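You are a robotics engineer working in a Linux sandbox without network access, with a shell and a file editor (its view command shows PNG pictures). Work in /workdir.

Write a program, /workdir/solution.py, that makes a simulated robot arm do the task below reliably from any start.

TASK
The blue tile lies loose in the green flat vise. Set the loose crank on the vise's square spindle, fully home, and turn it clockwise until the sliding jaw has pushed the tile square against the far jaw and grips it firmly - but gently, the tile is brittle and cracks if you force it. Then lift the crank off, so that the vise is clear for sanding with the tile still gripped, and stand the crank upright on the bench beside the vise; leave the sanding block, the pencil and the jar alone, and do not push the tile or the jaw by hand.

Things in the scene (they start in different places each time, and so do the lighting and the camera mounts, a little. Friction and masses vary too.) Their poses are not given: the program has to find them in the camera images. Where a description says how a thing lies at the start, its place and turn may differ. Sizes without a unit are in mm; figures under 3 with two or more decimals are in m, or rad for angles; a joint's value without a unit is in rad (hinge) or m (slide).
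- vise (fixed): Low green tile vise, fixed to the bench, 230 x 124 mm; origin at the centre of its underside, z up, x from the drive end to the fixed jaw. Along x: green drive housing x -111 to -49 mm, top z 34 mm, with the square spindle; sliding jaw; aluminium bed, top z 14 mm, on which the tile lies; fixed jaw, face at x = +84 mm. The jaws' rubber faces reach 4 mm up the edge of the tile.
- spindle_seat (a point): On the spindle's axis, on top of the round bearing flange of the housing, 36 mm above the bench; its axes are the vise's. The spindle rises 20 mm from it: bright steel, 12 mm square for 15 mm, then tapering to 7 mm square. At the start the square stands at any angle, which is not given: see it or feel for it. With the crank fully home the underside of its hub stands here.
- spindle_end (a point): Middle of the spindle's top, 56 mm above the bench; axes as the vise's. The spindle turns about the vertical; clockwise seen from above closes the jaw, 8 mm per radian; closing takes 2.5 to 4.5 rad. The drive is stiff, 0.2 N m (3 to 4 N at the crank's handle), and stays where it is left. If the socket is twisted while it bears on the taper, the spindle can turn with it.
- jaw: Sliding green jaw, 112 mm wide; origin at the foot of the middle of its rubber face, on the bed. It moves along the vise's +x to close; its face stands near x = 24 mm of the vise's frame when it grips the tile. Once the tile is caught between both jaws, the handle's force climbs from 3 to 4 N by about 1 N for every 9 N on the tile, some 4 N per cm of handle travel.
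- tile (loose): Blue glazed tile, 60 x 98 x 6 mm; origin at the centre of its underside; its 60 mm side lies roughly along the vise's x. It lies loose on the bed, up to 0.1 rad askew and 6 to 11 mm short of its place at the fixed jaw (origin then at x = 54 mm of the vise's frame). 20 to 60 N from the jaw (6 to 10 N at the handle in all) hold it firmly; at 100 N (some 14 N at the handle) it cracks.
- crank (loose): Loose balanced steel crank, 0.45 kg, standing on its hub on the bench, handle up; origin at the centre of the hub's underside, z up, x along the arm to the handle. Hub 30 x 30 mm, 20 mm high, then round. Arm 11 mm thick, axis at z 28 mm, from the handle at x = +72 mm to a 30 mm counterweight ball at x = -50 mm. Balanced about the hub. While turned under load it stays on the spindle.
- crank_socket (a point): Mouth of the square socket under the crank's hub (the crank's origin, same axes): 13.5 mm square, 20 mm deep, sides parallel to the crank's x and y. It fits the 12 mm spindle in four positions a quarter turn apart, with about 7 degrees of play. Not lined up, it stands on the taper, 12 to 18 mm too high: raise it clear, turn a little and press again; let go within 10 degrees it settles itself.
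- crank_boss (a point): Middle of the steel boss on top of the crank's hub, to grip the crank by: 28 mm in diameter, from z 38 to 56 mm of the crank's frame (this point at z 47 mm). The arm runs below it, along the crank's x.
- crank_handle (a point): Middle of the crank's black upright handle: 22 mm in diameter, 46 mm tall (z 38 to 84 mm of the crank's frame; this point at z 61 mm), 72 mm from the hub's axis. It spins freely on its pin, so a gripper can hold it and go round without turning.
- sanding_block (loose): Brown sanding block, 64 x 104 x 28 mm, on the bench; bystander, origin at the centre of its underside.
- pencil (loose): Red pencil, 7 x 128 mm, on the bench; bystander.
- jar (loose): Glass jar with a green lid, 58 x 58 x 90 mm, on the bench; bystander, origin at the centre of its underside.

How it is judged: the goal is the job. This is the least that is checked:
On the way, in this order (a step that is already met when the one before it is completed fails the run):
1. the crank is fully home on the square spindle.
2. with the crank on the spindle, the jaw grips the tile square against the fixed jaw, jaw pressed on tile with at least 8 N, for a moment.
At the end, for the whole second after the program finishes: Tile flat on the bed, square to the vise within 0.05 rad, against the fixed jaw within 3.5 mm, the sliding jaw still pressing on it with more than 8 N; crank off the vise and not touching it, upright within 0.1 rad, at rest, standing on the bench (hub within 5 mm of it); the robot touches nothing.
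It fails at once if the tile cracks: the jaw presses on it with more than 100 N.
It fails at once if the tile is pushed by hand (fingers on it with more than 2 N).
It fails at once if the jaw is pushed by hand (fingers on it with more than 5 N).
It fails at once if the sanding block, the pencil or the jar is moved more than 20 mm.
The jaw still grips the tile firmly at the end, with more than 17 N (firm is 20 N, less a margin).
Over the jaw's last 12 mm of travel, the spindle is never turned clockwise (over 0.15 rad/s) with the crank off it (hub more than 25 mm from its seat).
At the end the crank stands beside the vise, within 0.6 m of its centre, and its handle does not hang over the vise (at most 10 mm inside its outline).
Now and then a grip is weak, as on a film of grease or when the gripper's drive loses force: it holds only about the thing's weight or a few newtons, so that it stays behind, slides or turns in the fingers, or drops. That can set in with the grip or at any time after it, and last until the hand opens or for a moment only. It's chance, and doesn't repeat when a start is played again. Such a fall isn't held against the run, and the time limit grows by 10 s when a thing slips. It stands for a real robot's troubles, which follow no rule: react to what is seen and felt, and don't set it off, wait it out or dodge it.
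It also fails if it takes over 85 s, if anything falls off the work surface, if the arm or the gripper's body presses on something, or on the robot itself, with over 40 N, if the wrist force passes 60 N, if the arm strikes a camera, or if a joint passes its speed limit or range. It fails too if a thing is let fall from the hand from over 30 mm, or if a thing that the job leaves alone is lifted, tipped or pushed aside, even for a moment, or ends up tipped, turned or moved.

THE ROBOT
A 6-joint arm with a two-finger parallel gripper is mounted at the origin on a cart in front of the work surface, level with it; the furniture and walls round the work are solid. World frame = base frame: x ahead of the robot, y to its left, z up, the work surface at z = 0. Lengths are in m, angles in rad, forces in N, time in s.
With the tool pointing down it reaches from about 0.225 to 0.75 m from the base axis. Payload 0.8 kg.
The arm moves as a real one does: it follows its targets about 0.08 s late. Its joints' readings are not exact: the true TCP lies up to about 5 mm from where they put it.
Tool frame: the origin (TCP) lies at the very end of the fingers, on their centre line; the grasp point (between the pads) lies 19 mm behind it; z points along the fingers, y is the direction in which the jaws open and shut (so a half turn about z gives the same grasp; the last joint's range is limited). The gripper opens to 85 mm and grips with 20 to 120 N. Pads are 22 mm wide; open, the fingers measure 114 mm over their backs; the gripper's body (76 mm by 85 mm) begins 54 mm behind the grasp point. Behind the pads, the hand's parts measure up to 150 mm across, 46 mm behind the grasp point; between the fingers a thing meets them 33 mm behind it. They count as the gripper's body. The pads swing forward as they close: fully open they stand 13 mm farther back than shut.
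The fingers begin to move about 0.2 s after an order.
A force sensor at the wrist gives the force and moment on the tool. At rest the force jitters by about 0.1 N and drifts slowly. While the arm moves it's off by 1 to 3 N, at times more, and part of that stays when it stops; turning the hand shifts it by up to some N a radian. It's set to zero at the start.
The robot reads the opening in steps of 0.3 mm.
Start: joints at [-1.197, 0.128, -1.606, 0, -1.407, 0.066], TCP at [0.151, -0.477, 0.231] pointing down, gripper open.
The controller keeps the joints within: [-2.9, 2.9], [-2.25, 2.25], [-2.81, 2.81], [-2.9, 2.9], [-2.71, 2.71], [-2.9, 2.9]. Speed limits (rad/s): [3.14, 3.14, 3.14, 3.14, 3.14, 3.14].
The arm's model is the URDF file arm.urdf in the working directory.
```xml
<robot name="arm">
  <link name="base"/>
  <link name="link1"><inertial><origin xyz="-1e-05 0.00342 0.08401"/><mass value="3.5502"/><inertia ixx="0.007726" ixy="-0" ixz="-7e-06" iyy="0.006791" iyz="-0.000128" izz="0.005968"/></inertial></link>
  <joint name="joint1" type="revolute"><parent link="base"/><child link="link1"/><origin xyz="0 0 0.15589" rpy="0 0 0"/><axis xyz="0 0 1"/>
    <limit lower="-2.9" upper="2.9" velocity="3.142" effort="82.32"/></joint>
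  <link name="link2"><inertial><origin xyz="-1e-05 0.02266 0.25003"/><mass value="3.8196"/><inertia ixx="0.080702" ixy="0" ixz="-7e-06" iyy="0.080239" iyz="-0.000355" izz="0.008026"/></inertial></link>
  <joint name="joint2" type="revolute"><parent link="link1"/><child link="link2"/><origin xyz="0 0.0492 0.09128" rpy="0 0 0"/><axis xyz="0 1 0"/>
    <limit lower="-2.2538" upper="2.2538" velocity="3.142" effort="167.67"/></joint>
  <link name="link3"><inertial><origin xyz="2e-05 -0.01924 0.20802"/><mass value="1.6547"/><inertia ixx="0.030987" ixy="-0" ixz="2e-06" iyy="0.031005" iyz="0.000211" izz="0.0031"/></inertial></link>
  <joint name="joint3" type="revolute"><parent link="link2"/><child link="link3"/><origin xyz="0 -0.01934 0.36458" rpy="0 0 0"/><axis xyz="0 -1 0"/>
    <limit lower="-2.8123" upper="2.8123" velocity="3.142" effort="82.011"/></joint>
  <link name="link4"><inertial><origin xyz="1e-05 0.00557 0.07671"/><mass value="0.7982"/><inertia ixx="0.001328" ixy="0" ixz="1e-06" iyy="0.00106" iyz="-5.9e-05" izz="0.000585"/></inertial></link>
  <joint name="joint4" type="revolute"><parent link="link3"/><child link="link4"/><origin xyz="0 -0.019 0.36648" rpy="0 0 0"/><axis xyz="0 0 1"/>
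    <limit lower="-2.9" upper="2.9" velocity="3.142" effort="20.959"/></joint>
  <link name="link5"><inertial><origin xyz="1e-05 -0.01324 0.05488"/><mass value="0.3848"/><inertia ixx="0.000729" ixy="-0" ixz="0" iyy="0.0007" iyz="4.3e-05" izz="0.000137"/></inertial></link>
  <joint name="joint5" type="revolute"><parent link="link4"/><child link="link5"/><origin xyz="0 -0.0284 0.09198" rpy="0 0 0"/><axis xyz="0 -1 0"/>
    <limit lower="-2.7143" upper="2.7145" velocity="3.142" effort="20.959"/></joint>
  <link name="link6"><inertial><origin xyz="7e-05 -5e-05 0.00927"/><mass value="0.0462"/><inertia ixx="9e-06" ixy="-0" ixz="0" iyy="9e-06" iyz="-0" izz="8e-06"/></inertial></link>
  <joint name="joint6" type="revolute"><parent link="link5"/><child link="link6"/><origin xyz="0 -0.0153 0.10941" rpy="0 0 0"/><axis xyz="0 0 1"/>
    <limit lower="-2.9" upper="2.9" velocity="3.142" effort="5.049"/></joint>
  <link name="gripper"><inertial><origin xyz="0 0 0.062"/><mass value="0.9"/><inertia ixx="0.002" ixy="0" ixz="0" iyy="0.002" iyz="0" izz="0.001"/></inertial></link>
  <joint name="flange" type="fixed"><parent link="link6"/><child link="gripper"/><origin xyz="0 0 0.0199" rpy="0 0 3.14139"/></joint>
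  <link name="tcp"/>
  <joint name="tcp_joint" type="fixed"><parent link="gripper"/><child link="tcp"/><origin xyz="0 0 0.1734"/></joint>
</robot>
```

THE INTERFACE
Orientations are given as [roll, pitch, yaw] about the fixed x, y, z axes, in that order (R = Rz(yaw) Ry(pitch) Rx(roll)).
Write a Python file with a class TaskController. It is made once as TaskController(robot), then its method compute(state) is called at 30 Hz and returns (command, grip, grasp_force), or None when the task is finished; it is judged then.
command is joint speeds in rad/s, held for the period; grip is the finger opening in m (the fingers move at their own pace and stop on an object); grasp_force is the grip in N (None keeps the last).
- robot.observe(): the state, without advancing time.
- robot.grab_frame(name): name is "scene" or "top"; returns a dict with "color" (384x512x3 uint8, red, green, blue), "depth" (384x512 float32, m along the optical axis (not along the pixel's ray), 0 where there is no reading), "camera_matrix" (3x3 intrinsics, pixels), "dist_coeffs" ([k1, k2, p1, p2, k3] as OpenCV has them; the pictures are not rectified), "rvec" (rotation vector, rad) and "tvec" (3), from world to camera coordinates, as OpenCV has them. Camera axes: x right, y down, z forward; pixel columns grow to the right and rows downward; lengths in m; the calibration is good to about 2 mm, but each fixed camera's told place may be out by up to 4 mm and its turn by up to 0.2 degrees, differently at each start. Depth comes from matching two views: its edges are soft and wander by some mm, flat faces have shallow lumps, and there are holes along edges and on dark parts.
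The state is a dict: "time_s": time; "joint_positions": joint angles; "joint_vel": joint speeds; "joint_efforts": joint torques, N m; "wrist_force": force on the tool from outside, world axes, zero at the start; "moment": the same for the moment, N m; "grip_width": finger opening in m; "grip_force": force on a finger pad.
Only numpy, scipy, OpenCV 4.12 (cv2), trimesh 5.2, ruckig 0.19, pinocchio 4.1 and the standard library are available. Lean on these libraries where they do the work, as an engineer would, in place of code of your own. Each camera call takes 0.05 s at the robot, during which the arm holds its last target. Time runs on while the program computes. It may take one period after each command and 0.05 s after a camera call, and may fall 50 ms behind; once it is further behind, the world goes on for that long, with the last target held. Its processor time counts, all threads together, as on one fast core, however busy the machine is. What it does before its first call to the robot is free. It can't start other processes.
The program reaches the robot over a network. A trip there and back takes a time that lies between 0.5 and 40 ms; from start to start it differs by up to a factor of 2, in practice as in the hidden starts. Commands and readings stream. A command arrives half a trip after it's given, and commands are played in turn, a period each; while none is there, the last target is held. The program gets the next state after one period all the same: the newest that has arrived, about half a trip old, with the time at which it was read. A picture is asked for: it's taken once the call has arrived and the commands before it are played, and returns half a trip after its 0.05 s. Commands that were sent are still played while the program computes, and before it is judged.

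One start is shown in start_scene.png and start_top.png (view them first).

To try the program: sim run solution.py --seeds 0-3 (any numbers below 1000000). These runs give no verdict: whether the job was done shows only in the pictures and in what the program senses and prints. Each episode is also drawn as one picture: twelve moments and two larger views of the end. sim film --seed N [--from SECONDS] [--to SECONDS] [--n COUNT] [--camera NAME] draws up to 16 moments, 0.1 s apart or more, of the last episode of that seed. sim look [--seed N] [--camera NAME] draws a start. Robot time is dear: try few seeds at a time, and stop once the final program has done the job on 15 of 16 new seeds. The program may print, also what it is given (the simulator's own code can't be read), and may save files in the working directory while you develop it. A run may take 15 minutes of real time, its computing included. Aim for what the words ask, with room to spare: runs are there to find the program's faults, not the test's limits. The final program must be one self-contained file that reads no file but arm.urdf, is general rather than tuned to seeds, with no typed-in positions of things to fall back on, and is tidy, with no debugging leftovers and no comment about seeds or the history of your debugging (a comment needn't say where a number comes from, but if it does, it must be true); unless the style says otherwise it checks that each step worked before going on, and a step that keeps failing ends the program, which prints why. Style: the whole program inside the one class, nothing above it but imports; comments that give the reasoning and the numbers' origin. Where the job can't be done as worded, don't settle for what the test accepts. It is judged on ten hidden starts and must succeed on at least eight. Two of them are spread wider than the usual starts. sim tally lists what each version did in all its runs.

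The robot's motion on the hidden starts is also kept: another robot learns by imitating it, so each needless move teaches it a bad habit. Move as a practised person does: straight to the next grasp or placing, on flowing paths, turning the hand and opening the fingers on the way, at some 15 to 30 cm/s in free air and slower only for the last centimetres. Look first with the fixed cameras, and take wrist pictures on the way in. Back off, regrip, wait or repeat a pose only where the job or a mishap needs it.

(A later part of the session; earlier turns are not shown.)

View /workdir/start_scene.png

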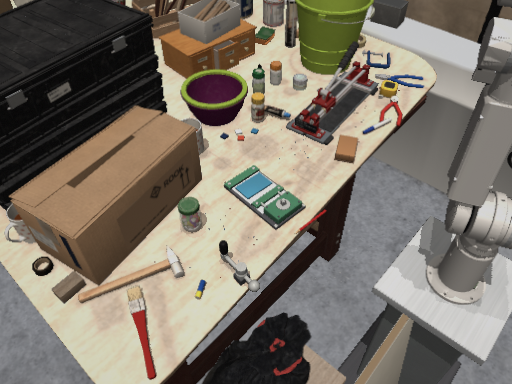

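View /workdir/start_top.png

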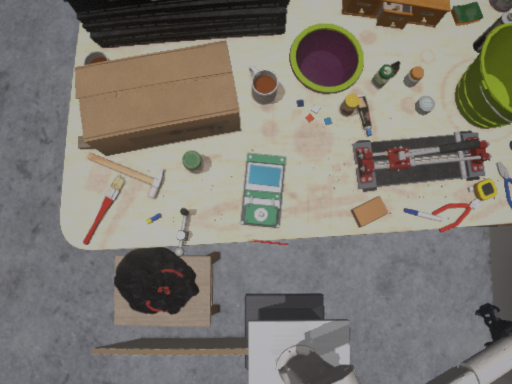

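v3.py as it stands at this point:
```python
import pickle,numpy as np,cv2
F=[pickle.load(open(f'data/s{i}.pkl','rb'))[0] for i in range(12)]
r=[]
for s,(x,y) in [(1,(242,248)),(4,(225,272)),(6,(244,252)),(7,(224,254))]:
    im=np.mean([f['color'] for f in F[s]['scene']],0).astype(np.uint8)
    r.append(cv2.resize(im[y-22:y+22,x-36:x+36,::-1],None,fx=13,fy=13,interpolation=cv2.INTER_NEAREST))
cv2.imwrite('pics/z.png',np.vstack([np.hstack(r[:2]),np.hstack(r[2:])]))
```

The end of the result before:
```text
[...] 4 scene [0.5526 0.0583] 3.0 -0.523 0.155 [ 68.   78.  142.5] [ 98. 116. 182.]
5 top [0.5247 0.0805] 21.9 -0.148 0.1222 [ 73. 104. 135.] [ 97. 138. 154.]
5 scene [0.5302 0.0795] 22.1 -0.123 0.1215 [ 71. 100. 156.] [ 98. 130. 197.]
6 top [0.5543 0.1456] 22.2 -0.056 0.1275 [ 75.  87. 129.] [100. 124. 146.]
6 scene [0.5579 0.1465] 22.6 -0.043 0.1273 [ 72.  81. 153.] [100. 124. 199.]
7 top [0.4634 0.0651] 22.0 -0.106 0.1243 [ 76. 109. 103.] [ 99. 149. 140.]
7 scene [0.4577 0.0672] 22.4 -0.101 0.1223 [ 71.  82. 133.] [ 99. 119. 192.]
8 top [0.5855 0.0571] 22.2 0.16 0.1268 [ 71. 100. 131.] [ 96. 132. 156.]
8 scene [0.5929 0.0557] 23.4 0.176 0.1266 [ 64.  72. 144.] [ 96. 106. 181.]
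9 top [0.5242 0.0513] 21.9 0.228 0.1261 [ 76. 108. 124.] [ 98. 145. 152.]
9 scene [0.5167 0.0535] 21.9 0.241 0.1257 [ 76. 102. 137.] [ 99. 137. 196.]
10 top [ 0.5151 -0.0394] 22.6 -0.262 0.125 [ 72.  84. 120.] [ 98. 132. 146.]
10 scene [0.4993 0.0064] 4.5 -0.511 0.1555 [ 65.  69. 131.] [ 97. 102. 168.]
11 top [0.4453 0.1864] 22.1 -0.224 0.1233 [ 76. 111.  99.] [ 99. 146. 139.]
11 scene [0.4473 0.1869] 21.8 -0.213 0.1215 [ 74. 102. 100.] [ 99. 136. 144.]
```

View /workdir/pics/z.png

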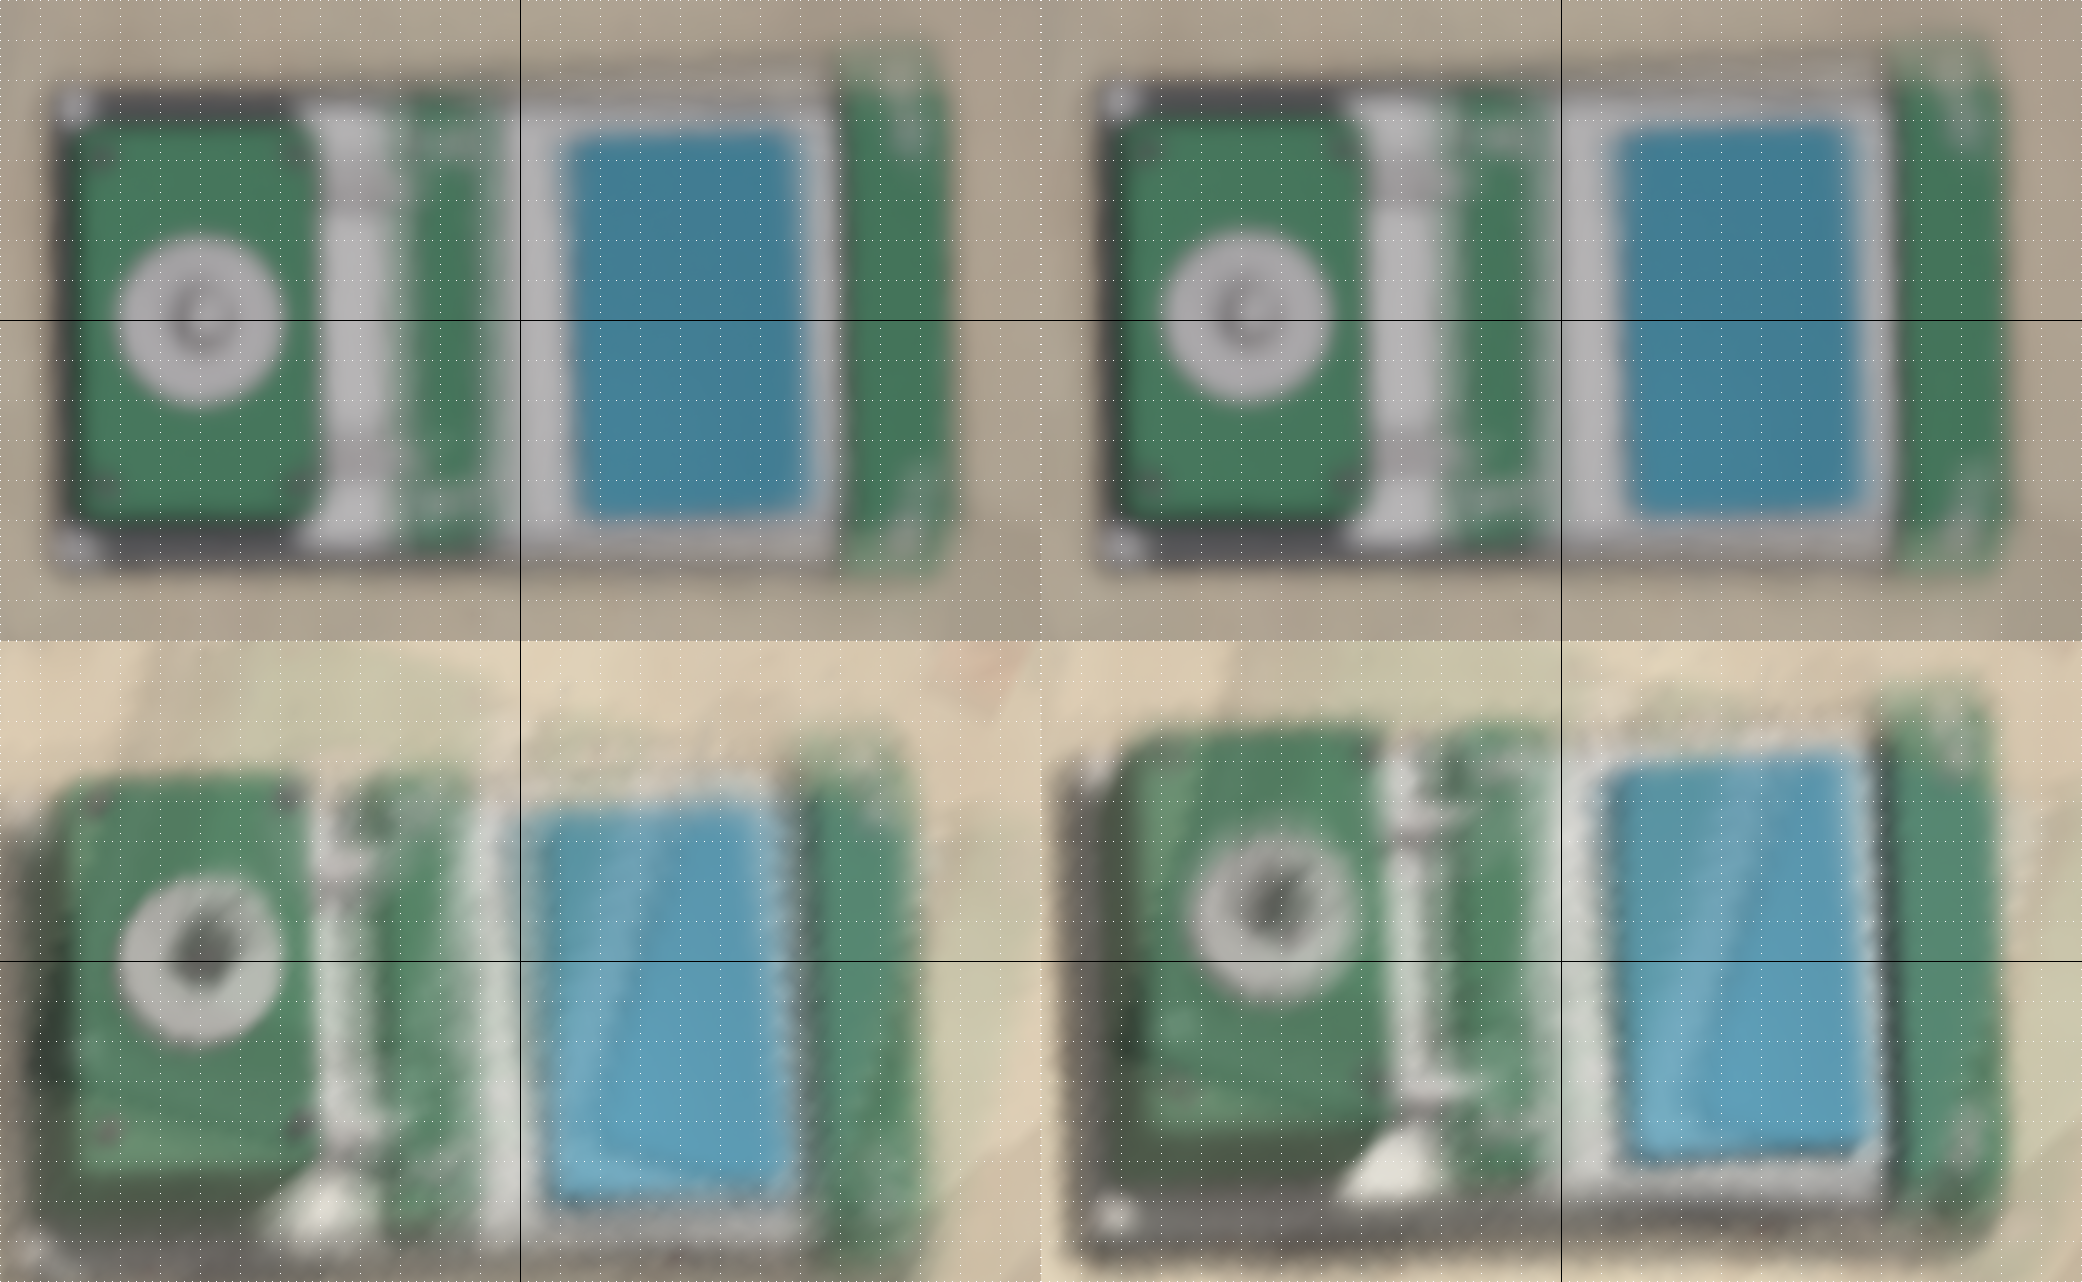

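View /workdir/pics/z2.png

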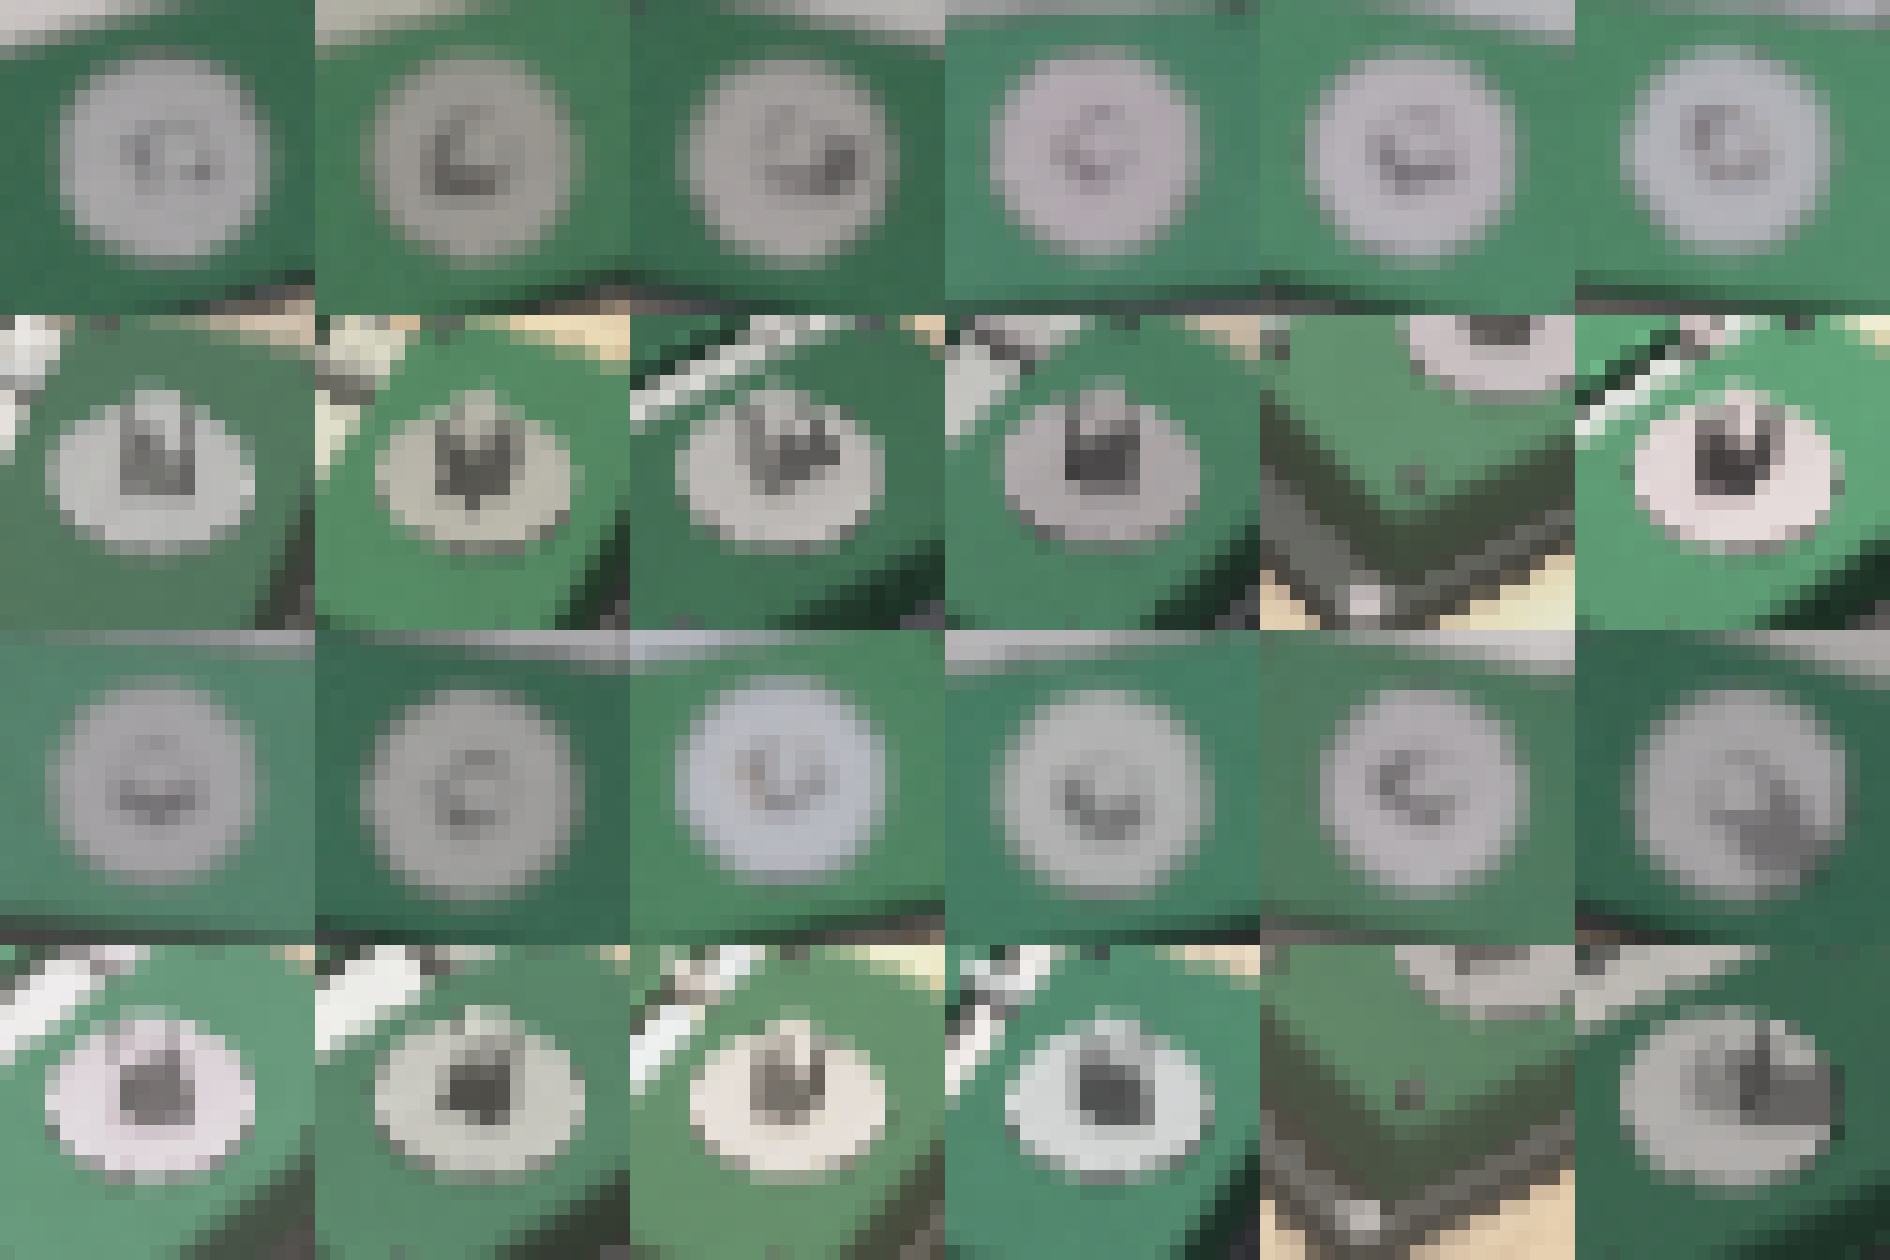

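```bash
cd /workdir; cat > base.py <<'E'
import cv2
import numpy as np
import pinocchio as pin
from scipy import ndimage
from scipy.interpolate import BSpline


class Base:
    DT = 1 / 30
    SEAT_Z = 0.036
    SPINDLE_X = -0.080
    MAP_ORIGIN = np.array([0.10, -0.70])
    MAP_SHAPE = (200, 350)
    CELL = 0.004

    def __init__(self, robot):
        cv2.setNumThreads(1)
        self.robot = robot
        self.model = pin.buildModelFromUrdf("arm.urdf")
        self.data = self.model.createData()
        self.tcp = self.model.getFrameId("tcp")
        self.crank_parts = self.crank_model()
        self.camera_shift = {"top": np.zeros(3), "scene": np.zeros(3)}

    @staticmethod
    def rot_z(a):
        return pin.rpy.rpyToMatrix(0.0, 0.0, float(a))

    @staticmethod
    def wrap(a, period=2 * np.pi):
        return (a + period / 2) % period - period / 2

    @staticmethod
    def lathe(x, profile):
        a = np.linspace(0, 2 * np.pi, 24, endpoint=False)
        return 1e-3 * np.vstack([np.c_[x + r * np.cos(a), r * np.sin(a), np.full(a.size, z)] for r, z in profile])

    @staticmethod
    def box(xs, ys, zs):
        return 1e-3 * np.array([(x, y, z) for x in xs for y in ys for z in zs])

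    def crank_model(self):
        lat = np.linspace(-1.4, 1.4, 11)
        return {
            "hub": self.box((-15, 15), (-15, 15), (0, 20)),
            "collar": self.lathe(0, [(16, 20), (16, 36)]),
            "boss": self.lathe(0, [(14, 36), (14, 56)]),
            "arm": self.lathe(28, [(5.5, -50), (5.5, 72)])[:, ::-1],
            "ball": self.lathe(-50, zip(15 * np.cos(lat), 28 + 15 * np.sin(lat))),
            "eye": self.lathe(72, [(10, 21), (10, 36)]),
            "handle": self.lathe(72, [(9, 38), (11, 44), (11, 77), (9, 82), (6, 84)]),
        }

    def look(self, name):
        f = dict(self.robot.grab_frame(name))
        f["name"] = name
        f["R"] = cv2.Rodrigues(np.asarray(f["rvec"], float))[0]
        f["tvec"] = np.ravel(f["tvec"]) - f["R"] @ self.camera_shift[name]
        return f

    @staticmethod
    def project(view, points):
        pts = np.ascontiguousarray(points, float).reshape(-1, 3)
        return cv2.projectPoints(pts, view["rvec"], view["tvec"], view["camera_matrix"], view["dist_coeffs"])[0][:, 0]

    @staticmethod
    def plan_view(view, corner, yaw, z, shape, cell):
        """rows along x, columns along y"""
        c, s = np.cos(yaw) * cell, np.sin(yaw) * cell
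        to_camera = view["R"] @ np.array([[-s, c, corner[0]], [c, s, corner[1]], [0, 0, z]])
        to_camera[:, 2] += view["tvec"]
        maps = cv2.initUndistortRectifyMap(view["camera_matrix"], view["dist_coeffs"], np.linalg.inv(to_camera), np.eye(3), shape[::-1], cv2.CV_32FC1)
        return cv2.remap(view["color"], *maps, cv2.INTER_LINEAR)

    def bench_view(self, view, z):
        return self.plan_view(view, self.MAP_ORIGIN, 0.0, z, self.MAP_SHAPE, self.CELL)

    @staticmethod
    def cloud(view):
        v, u = np.nonzero(view["depth"] > 0)
        rays = cv2.undistortPoints(np.c_[u, v].astype(np.float32)[:, None], view["camera_matrix"], view["dist_coeffs"])[:, 0]
        return (np.c_[rays, np.ones(len(u))] * view["depth"][v, u][:, None] - view["tvec"]) @ view["R"]

    def cells(self, xy):
        ij = np.rint((xy - self.MAP_ORIGIN) / self.CELL).astype(int)
        ij = np.clip(ij, 0, np.array(self.MAP_SHAPE) - 1)
        return ij[..., 0], ij[..., 1]

    def height_map(self, view, ceiling):
        pts = self.cloud(view)
        pts = pts[(pts[:, 2] > -0.02) & (pts[:, 2] < ceiling)]
        h = np.full(self.MAP_SHAPE, -1.0)
        np.maximum.at(h, self.cells(pts[:, :2]), pts[:, 2])
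        h[[0, -1]] = h[:, [0, -1]] = -1
        return np.where(h > -1, h, ndimage.grey_closing(h, size=3))

    @staticmethod
    def is_green(rgb):
        hsv = cv2.cvtColor(rgb, cv2.COLOR_RGB2HSV)
        return cv2.inRange(hsv, (52, 40, 45), (87, 255, 255)) > 0

    @staticmethod
    def is_blue(rgb):
        hsv = cv2.cvtColor(rgb, cv2.COLOR_RGB2HSV)
        return cv2.inRange(hsv, (89, 55, 60), (112, 255, 255)) > 0

    def placed(self, xy, yaws, offsets):
        offsets = np.asarray(offsets) * 1e-3
        z = (offsets[:, 0] + 1j * offsets[:, 1]) * np.exp(1j * yaws)[:, None]
        return self.cells(xy[:, None, None] + np.stack([z.real, z.imag], -1))

    def rough_vise(self, top):
        rgb = self.bench_view(top, 0.028)
        green, blue = self.is_green(rgb), self.is_blue(rgb)
        xy = np.argwhere(~green & (ndimage.uniform_filter(green * 1.0, 17) > 0.35)) * self.CELL + self.MAP_ORIGIN
        yaws = np.linspace(-np.pi, np.pi, 120, endpoint=False)
        ring = np.c_[np.cos(yaws[::10]), np.sin(yaws[::10])]
        on = np.vstack([26 * ring, [(x, y) for x in (-18, 18) for y in (-44, 44)], [(x, y) for x in (172, 184) for y in (-36, 0, 36)]])
        off = np.vstack([17 * ring, [(x, y) for x in (-18, 18) for y in (-57, 57)], [(x, y) for x in (172, 184) for y in (-66, 66)]])
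        tile = [(x, y) for x in (110, 140) for y in (-30, 30)]
        score = (green[self.placed(xy, yaws, on)].mean(-1) * (~green)[self.placed(xy, yaws, off)].mean(-1) * blue[self.placed(xy, yaws, tile)].mean(-1))
        i, j = np.unravel_index(score.argmax(), score.shape)
        return np.r_[xy[i], 0.0, yaws[j]], score[i, j]

    def rough_crank(self, views, height):
        dark = np.mean([ndimage.minimum_filter(self.bench_view(v, 0.066).max(-1), 2) < 85 for v in views], 0)
        h = np.maximum(height, 0)
        peak = ndimage.maximum_filter(h, 3)
        xy = np.argwhere((np.abs(h - 0.056) < 0.015) & (ndimage.maximum_filter(h, 9) < 0.08)) * self.CELL + self.MAP_ORIGIN
        yaws = np.linspace(-np.pi, np.pi, 72, endpoint=False)
        def misfit(m, offsets, z):
            return np.minimum(np.abs(m[self.placed(xy, yaws, offsets)] - z) / 0.03, 1).mean(-1)
        score = 1 - (misfit(h, [(8, 0), (-8, 0), (0, 8), (0, -8)], 0.056) + misfit(peak, [(72, 0)], 0.082) + misfit(h, [(-50, 0)], 0.041)
                     + misfit(h, [(x, y) for x in (-40, 0, 45) for y in (-30, 30)], 0.003) * 2 + 1 - dark[self.placed(xy, yaws, [(72, 0)])][..., 0]) / 6
        i, j = np.unravel_index(score.argmax(), score.shape)
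        far = np.linalg.norm(xy - xy[i], axis=1) > .04
        return np.r_[xy[i], 0.0, yaws[j]], score[i, j], score[far].max(), len(xy)

    def outline(self, view, parts, pose, hidden_by=(), union=True):
        solids = [p @ self.rot_z(pose[3]).T + pose[:3] for p in parts]
        hulls = []
        for solid in [*solids, *hidden_by]:
            uv = self.project(view, solid)
            order = cv2.convexHull(uv.astype(np.float32), returnPoints=False)[:, 0]
            order = np.r_[order, order[0]]
            side = np.diff(uv[order], axis=0)
            length = np.linalg.norm(side, axis=1) + 1e-9
            hulls.append((solid[order], uv[order], np.c_[side[:, 1], -side[:, 0]] / length[:, None], np.r_[0, length.cumsum()]))
        points, normals = [], []
        for k, (xyz, uv, normal, run) in enumerate(hulls[:len(solids)]):
            s = np.arange(0.3, run[-1], 0.7)
            p = np.stack([np.interp(s, run, c) for c in np.c_[xyz, uv].T], 1)
            seen = np.ones(len(s), bool)
            for m, (_, uv2, normal2, _) in enumerate(hulls):
                if m != k and (union or m >= len(solids)):
                    seen &= (p[:, 3:] @ normal2.T - (uv2[:-1] * normal2).sum(1)).max(1) > (0.3 if m < len(solids) else 1.0)
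            points.append(p[seen, :3])
            normals.append(normal[np.searchsorted(run, s) - 1][seen])
        return np.vstack(points), np.vstack(normals)

    def edge_scores(self, view, points, normals, pose, moves):
        uv = self.project(view, points)
        spin = np.cross([0, 0, 1], points - pose[:3])
        slopes = np.stack([(self.project(view, points + 1e-3 * d) - uv) * 1e3 for d in (*np.eye(3), spin)])
        at = (uv + np.tensordot(moves, slopes, 1)).astype(np.float32)
        if "soft" not in view:
            view["soft"] = cv2.GaussianBlur(view["color"].astype(np.float32), (3, 3), 0.5)
        n = normals.astype(np.float32) * 0.6
        step = cv2.remap(view["soft"], at + n, None, cv2.INTER_LINEAR) - cv2.remap(view["soft"], at - n, None, cv2.INTER_LINEAR)
        c = np.sqrt(np.einsum("ijk,ijk->ij", step, step))
        return (c / (c + 100)).sum(1)

    def fit_outline(self, views, parts, pose, spans, hidden_by=(), union=True):
        pose, spans = np.array(pose, float), np.array(spans, float)
        for count in (11, 7, 5):
            axes = [np.linspace(-s, s, count) if s else [0.0] for s in spans]
            moves = np.stack(np.meshgrid(*axes), -1).reshape(-1, 4)
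            score, n = np.zeros(len(moves)), 0
            for view in views:
                points, normals = self.outline(view, parts, pose, hidden_by, union)
                if len(points):
                    score += self.edge_scores(view, points, normals, pose, moves)
                    n += len(points)
            pose += moves[score.argmax()]
            spans *= 2.2 / (count - 1)
        return pose, score.max() / max(n, 1)

    def survey(self):
        views = top, scene = [self.look("top"), self.look("scene")]
        guess, sc = self.rough_vise(top)
        flange = self.lathe(0, [(22, 35), (22, 36)])
        housing = self.box((-31, 31), (-50, 50), (34,))
        plate = self.box((-35, 195), (-62, 62), (0, 8))
        vise, q = self.fit_outline([top], [flange, housing, plate], guess, (.008, .008, 0, .06), union=False)
        seats = [self.fit_outline([v], [flange], vise, (s, s, 0, 0)) for v, s in zip(views, (.004, .014))]
        self.dbg = (sc, guess, vise, q, seats)
        mid = np.mean([s[0] for s in seats], 0)
        for v, (s, _) in zip(views, seats):
            self.camera_shift[v["name"]] = (mid - s)[:3]
            v["tvec"] = v["tvec"] - v["R"] @ (mid - s)[:3]
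        self.vise = mid
        self.heights = np.maximum(*[self.height_map(v, 0.4) for v in views])
        r = self.rough_crank(views, self.heights)
        self.rough = r
        self.crank, self.q = self.fit_outline(views, self.crank_parts.values(), r[0], (.009, .009, 0, .15))
        return views
E
cat > t1.py <<'E'
import pickle,time,numpy as np,cv2
from base import Base
np.set_printoptions(precision=1,suppress=True,linewidth=200)
class R:
    def __init__(s,f): s.f=f
    def grab_frame(s,n): return s.f[n][0]
def draw(b,v,parts,pose,hid=(),union=True,c=None,w=40,k=6):
    p,n=b.outline(v,parts,pose,hid,union)
    c=np.round(b.project(v,pose[:3]+[0,0,.03] if c is None else c)[0])
    im=cv2.resize(cv2.getRectSubPix(v['color'],(2*w+1,2*w+1),tuple(c.tolist())),None,fx=k,fy=k,interpolation=0)
    if len(p):
      for u in b.project(v,p): cv2.circle(im,tuple(np.round((u-c+w+.5)*k-.5).astype(int).tolist()),1,(255,0,0),-1)
    return im[...,::-1]
if __name__=='__main__':
  ims=[]
  for s in range(12):
    b=Base(R(pickle.load(open(f'data/s{s}.pkl','rb'))[0]));t=time.process_time();V=b.survey();t=time.process_time()-t
    sc,g,v,q,se=b.dbg
    P=list(b.crank_parts.values())
    e=[b.fit_outline([w],P,b.crank,(.004,.004,0,.06)) for w in V]
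    print(s,'t%.2f sc%.2f q%.2f'%(t,sc,q),(v-g)*1e3,[((x-v)[:2]*1e3,round(y,2)) for x,y in se].__str__().replace('array','').replace('np.float64',''),'| %.2f %.2f %d %.2f'%(*b.rough[1:],b.q),(b.crank-b.rough[0])*1e3,(e[0][0]-e[1][0])*1e3,b.crank*1e3)
    if s in(0,2,4,11): ims.append(np.hstack([draw(b,w,P,b.crank) for w in V]+[draw(b,w,[b.lathe(0, [(22, 35), (22, 36)]),b.box((-31, 31), (-50, 50), (34,)),b.box((-35, 195), (-62, 62), (0, 8))],b.vise,union=False,c=b.vise[:3]+[.07,0,0]) for w in V]))
  cv2.imwrite('pics/z.png',np.vstack(ims))
E
python t1.py
```

View /workdir/pics/z.png

```text
0 t0.51 sc1.00 q0.30 [  0.4  -1.7   0.  -78. ] [(([-0.2,  1.8]), (0.41)), (([-8.4,  1.8]), (0.42))] | 0.93 0.63 456 0.30 [ -3.9   2.5   0.  -71. ] [ -3.6  -5.2   0.  -12. ] [ 596.1  282.5    0.  2197.9]
1 t0.66 sc1.00 q0.28 [ 0.   2.4  0.  78. ] [(([ 1.1, -3.1]), (0.32)), (([ 5.6, -4.6]), (0.38))] | 0.92 0.76 350 0.35 [-1.8  0.   0.   0. ] [ 2.1 -0.6  0.  -1.2] [  494.2   328.      0.  -2618. ]
2 t0.59 sc1.00 q0.33 [-1.6  1.6  0.  12. ] [(([0.5, 0.5]), (0.39)), (([-6.1,  7.8]), (0.42))] | 0.91 0.71 414 0.30 [  2.6  -4.7   0.  -25. ] [-1.2  1.3  0.  -2. ] [ 430.6  283.3    0.  2243.9]
3 t0.64 sc1.00 q0.31 [-0.3  2.7  0.  78. ] [(([ 0.7, -1.9]), (0.38)), (([ 4.4, -1.6]), (0.37))] | 0.95 0.76 717 0.36 [ 0.7  0.5  0.  -6.1] [ 0.6 -3.7  0.   3.2] [  412.7   376.5     0.  -1315. ]
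4 t0.62 sc1.00 q0.34 [1.  1.9 0.  4.4] [(([-0. , -0.2]), (0.38)), (([ 9. , -3.8]), (0.37))] | 0.94 0.65 248 0.28 [ -0.3   1.8   0.  -79. ] [ 6.  -3.   0.  11.2] [435.7 389.8   0.  793.7]
5 t0.60 sc1.00 q0.34 [  0.9   0.6   0.  -26.4] [(([-0.5,  0.3]), (0.38)), (([ 5.6, -1.2]), (0.42))] | 0.94 0.66 476 0.38 [  5.1   0.    0.  -71. ] [  0.3  -3.1   0.  -14.8] [ 581.1  248.     0.  -332.8]
6 t0.62 sc1.00 q0.29 [ -1.6   1.3   0.  -19.6] [(([-0.1,  0.5]), (0.31)), (([3.8, 1. ]), (0.44))] | 0.96 0.65 417 0.31 [ 0.7  3.6  0.  85. ] [ 2.6 -2.1  0.  -6.8] [  472.7   323.6     0.  -2271.1]
7 t0.62 sc1.00 q0.34 [-1.3  1.6  0.  -7.6] [(([0.7, 0. ]), (0.38)), (([-5. ,  1.2]), (0.4))] | 0.94 0.65 276 0.35 [-1.8  1.8  0.  90. ] [-1.3 -0.4  0.   0. ] [  510.2   333.8     0.  -2178.9]
8 t0.61 sc1.00 q0.35 [ -2.2   1.    0.  -38. ] [(([-0.2,  0.3]), (0.41)), (([ 7.4, -1.8]), (0.47))] | 0.96 0.69 549 0.35 [  1.1  -3.3   0.  -30. ] [ 1.8 -2.1  0.   9.6] [ 477.1  352.7    0.  -989.9]
9 t0.59 sc1.00 q0.35 [ -0.3   3.5   0.  -48.4] [(([ 0.5, -0.3]), (0.39)), (([-6.6,  1.6]), (0.45))] | 0.91 0.66 306 0.34 [-0.4  0.   0.  36.1] [ 2.5 -0.5  0.   4.1] [  415.6   284.      0.  -1971.1]
10 t0.60 sc1.00 q0.32 [-1.6  1.   0.  -2.4] [(([ 0.6, -0.5]), (0.39)), (([ 0.6, -1. ]), (0.35))] | 0.91 0.65 389 0.34 [-6.5  5.8  0.  34.9] [ -0.9  -0.3   0.  -10.8] [  581.5   309.8     0.  -1535.8]
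11 t0.59 sc1.00 q0.29 [  1.    2.2   0.  -26.4] [(([0.5, 0.1]), (0.4)), (([2.3, 0.5]), (0.4))] | 0.94 0.70 262 0.32 [-2.9  1.1  0.  36.1] [ 0.2 -1.4  0.   0. ] [ 417.1  337.1    0.  -923.9]
```

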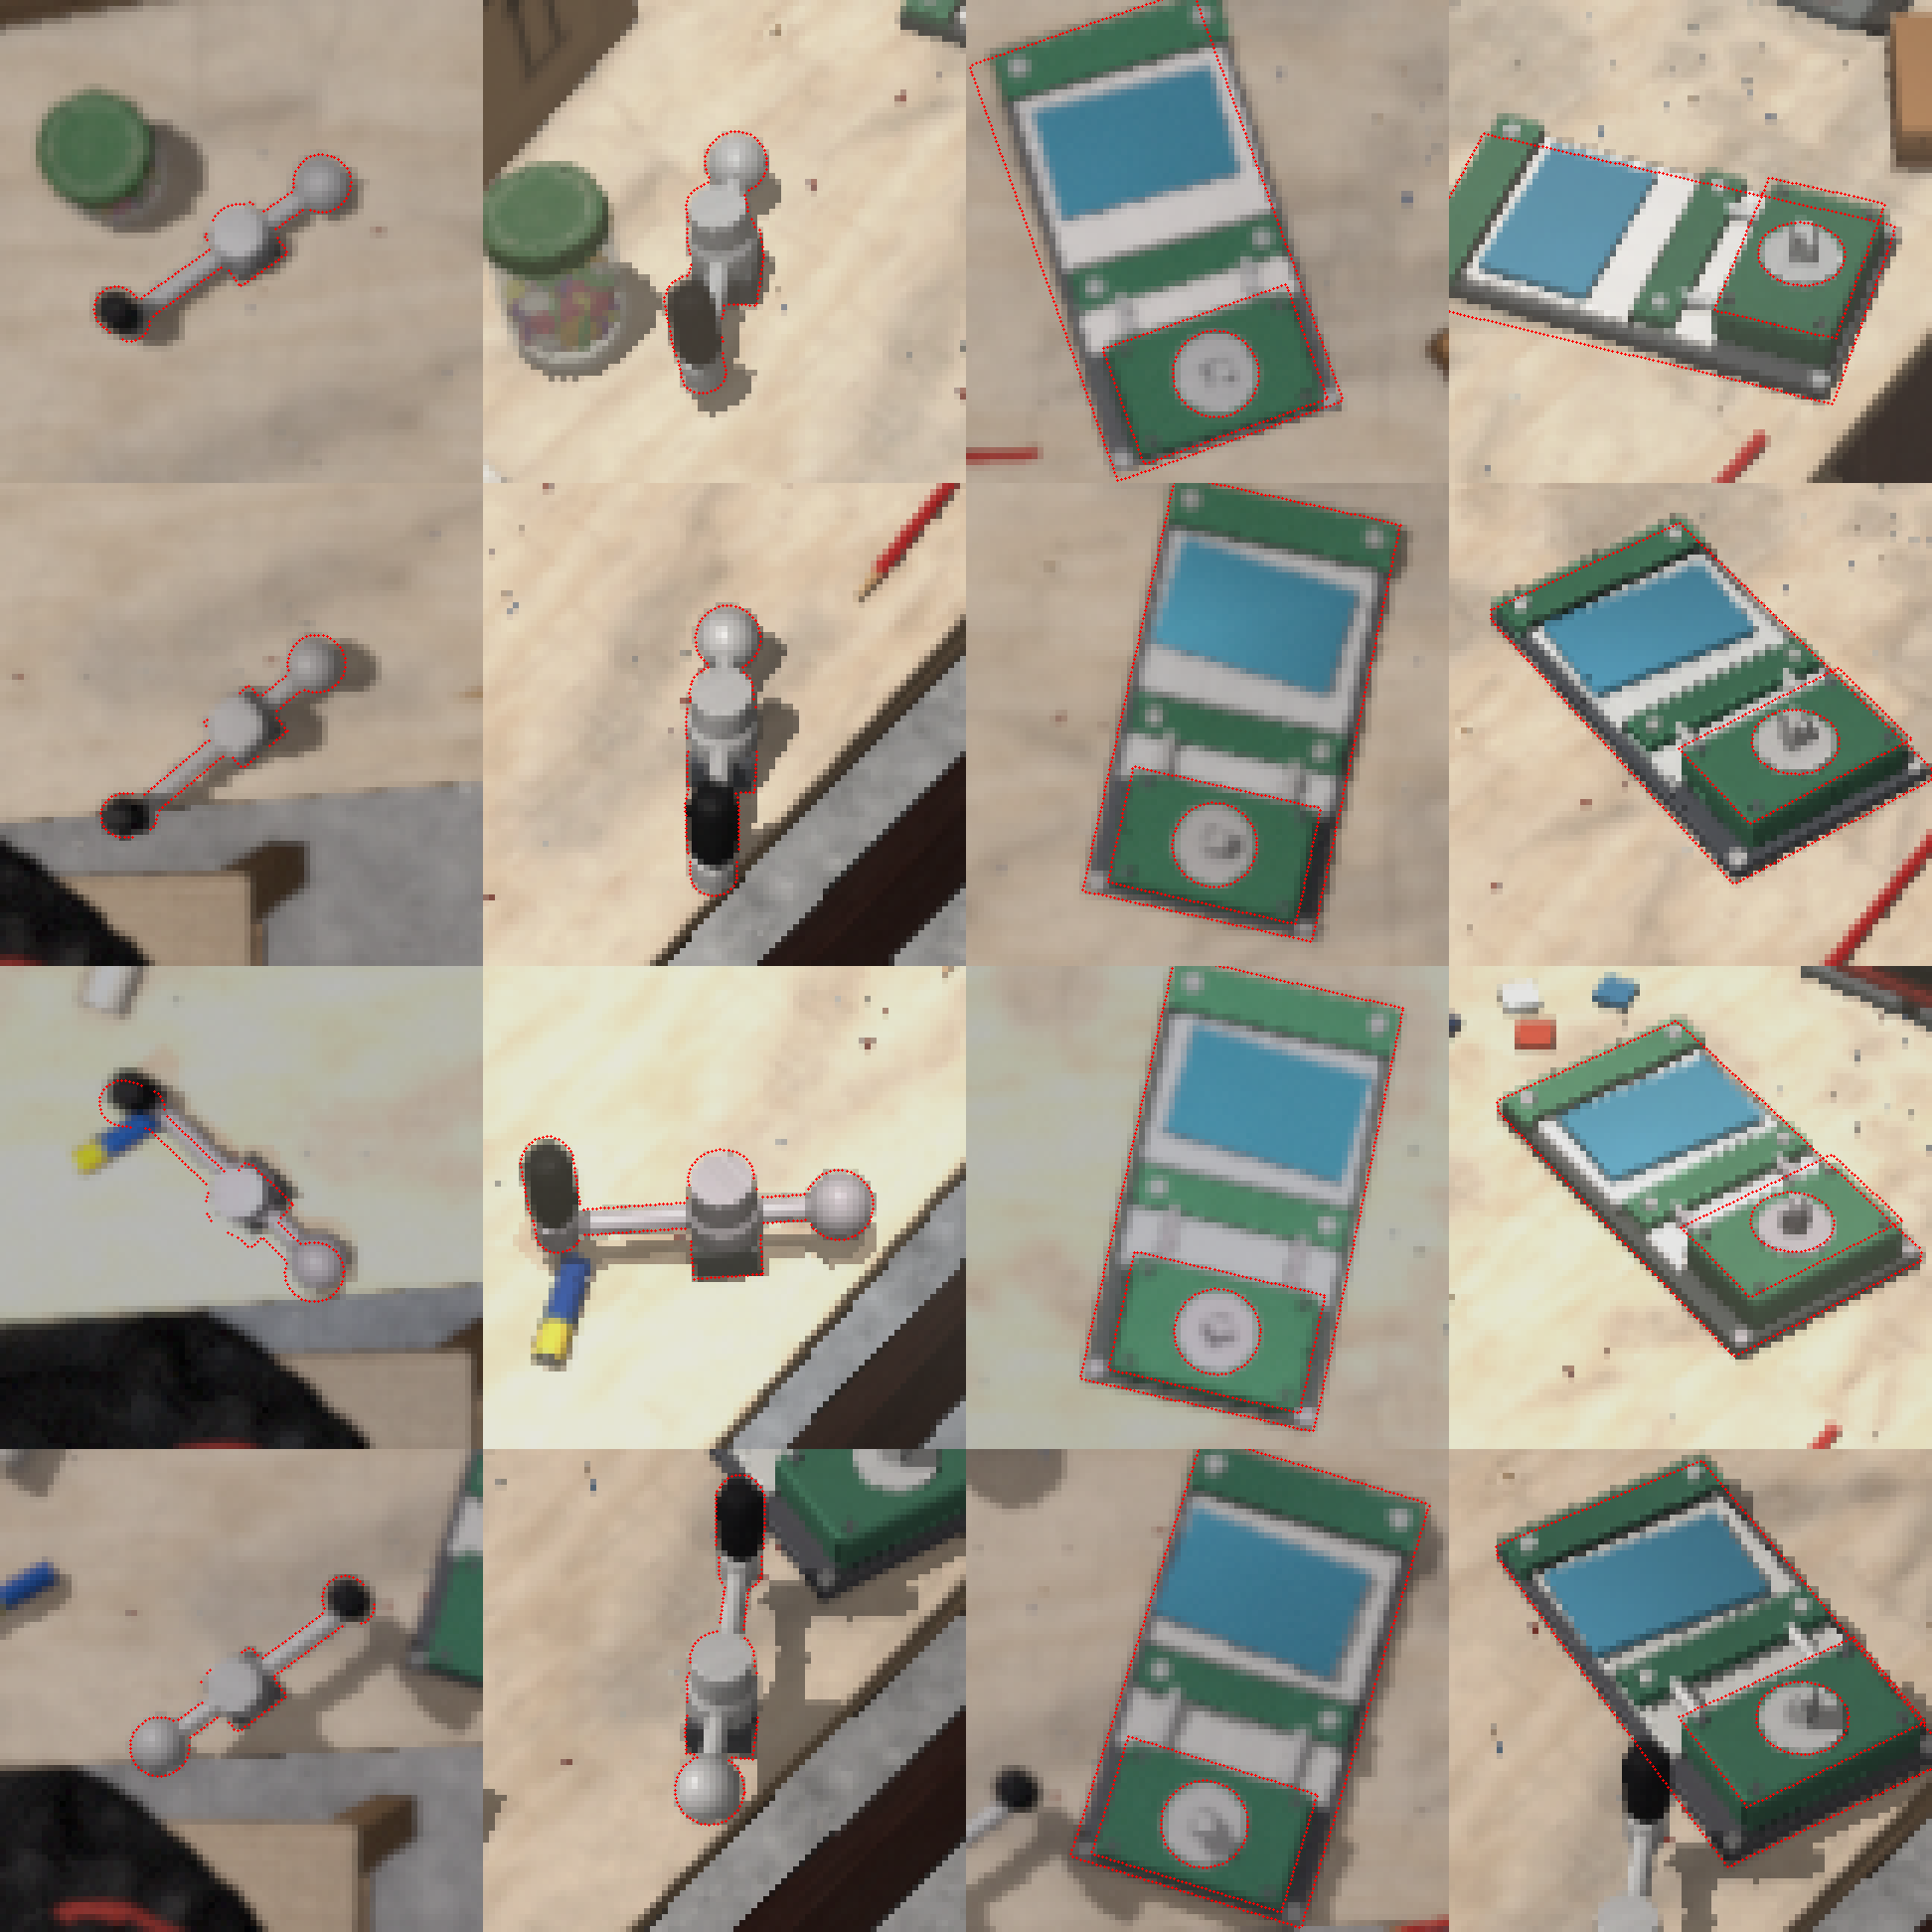

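```bash
cd /workdir; python - <<'E'
s=open('base.py').read()
s=s.replace("""        i, j = np.unravel_index(score.argmax(), score.shape)
        return np.r_[xy[i], 0.0, yaws[j]], score[i, j]

""","""        i, j = np.nonzero(score >= 0.97 * score.max())
        return np.r_[xy[i].mean(0), 0.0, np.angle(np.exp(1j * yaws[j]).sum())], score.max()

""")
s=s.replace("self.crank, self.q = self.fit_outline(views, self.crank_parts.values(), r[0], (.009, .009, 0, .15))","""fits = [self.fit_outline([v], self.crank_parts.values(), r[0], (.010, .010, 0, .15)) for v in views]
        self.fits = fits
        self.crank, self.q = (fits[0][0] + fits[1][0]) / 2, fits[1][1]""")
s=s.replace("from scipy import ndimage","import ruckig\nfrom scipy import ndimage")
s+='''
    def tool_pose(self, q):
        pin.framesForwardKinematics(self.model, self.data, q)
        T = self.data.oMf[self.tcp]
        turn = q[0] - q[5]
        return np.r_[T.translation, turn + self.wrap(np.arctan2(T.rotation[1, 0], T.rotation[0, 0]) - turn)]

    def joints_for(self, pose, q):
        goal = pin.rpy.rpyToMatrix(np.pi, 0.0, pose[3])
        for _ in range(20):
            J = pin.computeFrameJacobian(self.model, self.data, q, self.tcp, pin.LOCAL_WORLD_ALIGNED)
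            T = pin.updateFramePlacement(self.model, self.data, self.tcp)
            e = np.r_[pose[:3] - T.translation, pin.log3(goal @ T.rotation.T)]
            if np.abs(e).max() < 1e-6:
                break
            q = q + np.linalg.solve(J, e)
        return q

    def move(self, *way, speed=0.28):
        pts = np.array([self.goal, *way])
        k = min(2, len(way))
        curve = BSpline(np.r_[[0] * k, np.linspace(0, 1, len(pts) - k + 1), [1] * k], pts, k)(np.linspace(0, 1, 400))
        run = np.r_[0, np.linalg.norm(np.diff(curve, axis=0) * [1, 1, 1, 0.14], axis=1).cumsum()]
        ask, profile = ruckig.InputParameter(1), ruckig.Trajectory(1)
        ask.target_position, ask.max_velocity, ask.max_acceleration, ask.max_jerk = [run[-1]], [speed], [0.6], [3.0]
        ruckig.Ruckig(1).calculate(ask, profile)
        for t in np.arange(self.DT, profile.duration + self.DT, self.DT):
            s = profile.at_time(min(t, profile.duration))[0][0]
            self.goal = np.array([np.interp(s, run, c) for c in curve.T])
            yield

    def wait(self, t):
        for _ in range(round(t / self.DT)):
            yield

    def compute(self, state):
        self.state = state
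        if not hasattr(self, "job"):
            self.q_sent = np.array(state["joint_positions"])
            self.goal = self.tool_pose(self.q_sent)
            self.opening, self.force = 0.085, 100
            self.job = self.run()
            self.log = []; self.tag = ''; self.pics = []
        try:
            next(self.job)
        except StopIteration:
            import pickle
            name = 'data/e_%d_%d.pkl' % tuple(self.vise[:2] * 100)
            pickle.dump((self.log, self.pics, self.vise, self.crank), open(name, 'wb')); print(name)
            return None
        q = self.joints_for(self.goal, self.q_sent)
        v = (q - self.q_sent) / self.DT
        self.q_sent = q
        self.log.append(dict(state, goal=self.goal.copy(), q=q, tag=self.tag, pose=self.tool_pose(np.array(state["joint_positions"]))))
        return v, self.opening, self.force
'''
open('base.py','w').write(s)
E
python t1.py | cut -c1-60
cat > e1.txt <<'E'
class TaskController(Base):
    def snap(s):
        s.pics.append((s.tag,s.goal.copy(),s.tool_pose(s.state['joint_positions']),s.look('top'),s.look('scene')))
    def run(s):
        s.survey(); s.snap()
        print(s.goal,s.vise,s.crank)
        yield
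        c=s.crank; v=s.vise
        yin=np.arctan2(v[1],v[0])+2.8
        yaw=c[3]; top=np.arctan2(c[1],c[0])+2.8
        yaw=top-(top-yaw)%np.pi
        s.opening=.056; s.tag='go'
        yield from s.move([*c[:2],.19,yaw],[*c[:2],.11,yaw],[*c[:2],.036,yaw])
        s.tag='close'; s.opening=0
        yield from s.wait(1.2); s.snap()
        s.tag='carry'
        yield from s.move([*c[:2],.13,yaw],[*v[:2],.13,yin],[*v[:2],.036+.066,yin])
        s.tag='hover'
        yield from s.wait(.7); s.snap()
        for k in range(4):
            s.tag='turn%d'%k
            yield from s.move(s.goal-[0,0,0,1.3],speed=.14)
            yield from s.wait(.5); s.snap()
        s.tag='back'
        yield from s.move(s.goal+[0,0,0,5.2],speed=.14)
        yield from s.wait(.5)
        s.tag='down'; f0=s.state['wrist_force'].copy()
        while s.state['wrist_force'][2]-f0[2]<12 and s.goal[2]>.065:
            s.goal[2]-=.008/30; yield
        s.tag='stay'
        yield from s.wait(.7); s.snap()
E
cat base.py e1.txt > e1.py; sim run e1.py --seeds 0-2
```

```text
0 t0.55 sc1.00 q0.33 [ -2.5  -0.1   0.  -78. ] [(([1. , 0.1]
1 t0.69 sc1.00 q0.31 [-1.   0.   0.  43.6] [(([ 0. , -0.3]),
2 t0.64 sc1.00 q0.33 [ -1.6  -0.7   0.  -24. ] [(([0.3, 0.3]
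3 t0.67 sc1.00 q0.32 [ 0.  -0.3  0.  46. ] [(([0.3, 0. ]), (
4 t0.64 sc1.00 q0.34 [1.  1.9 0.  4.4] [(([-0. , -0.2]), (0.
5 t0.66 sc1.00 q0.34 [  0.9   0.5   0.  -78. ] [(([-0.1,  0.
6 t0.67 sc1.00 q0.29 [-1.9 -1.3  0.  -2. ] [(([0.2, 0.3]), (
7 t0.67 sc1.00 q0.34 [ -1.3   1.6   0.  -60. ] [(([0.7, 0. ]
8 t0.65 sc1.00 q0.35 [ -2.2   1.    0.  -38. ] [(([-0.2,  0.
9 t0.62 sc1.00 q0.35 [ -0.3   0.9   0.  -49.6] [(([ 0.7, -0.
10 t0.63 sc1.00 q0.32 [-1.6  1.   0.  -2.4] [(([ 0.6, -0.5])
11 t0.61 sc1.00 q0.29 [ -0.4   1.3   0.  -45.6] [(([0.1, 0.5
seed 0: ran (28.37 s, 0.17 s of it while the program computed)
  peaks (forces smoothed over 0.04 s; joint_speed as a share of its limit): {'wrist_N': 22.42, 'joint_speed': 0.31}
  printed:
    [ 0.15138199 -0.47620162  0.23088051 -1.26298284] [ 0.47228467 -0.008038    0.          0.31465908] [0.593835   0.27953167 0.         2.19392803]
    data/e_47_0.pkl
seed 1: ran (28.9 s, 0.17 s of it while the program computed)
  peaks (forces smoothed over 0.04 s; joint_speed as a share of its limit): {'wrist_N': 10.71, 'joint_speed': 0.55}
  printed:
    [ 0.15138303 -0.47618811  0.23084991 -1.26302628] [0.56327333 0.01070967 0.         0.26613621] [ 0.495       0.328       0.         -2.62476034]
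    data/e_56_1.pkl
seed 2: ran (28.11 s, 0.17 s of it while the program computed)
  peaks (forces smoothed over 0.04 s; joint_speed as a share of its limit): {'wrist_N': 9.96, 'joint_speed': 0.39}
  printed:
    [ 0.15140815 -0.47617672  0.2308568  -1.26301465] [ 0.53554167  0.06980933  0.         -0.25090699] [0.43113667 0.28326667 0.         2.24413656]
    data/e_53_6.pkl
seed 0 drawn, picture: /workdir/pics/film_15_0.png
seed 1 drawn, picture: /workdir/pics/film_15_1.png
seed 2 drawn, picture: /workdir/pics/film_15_2.png
3 run
```

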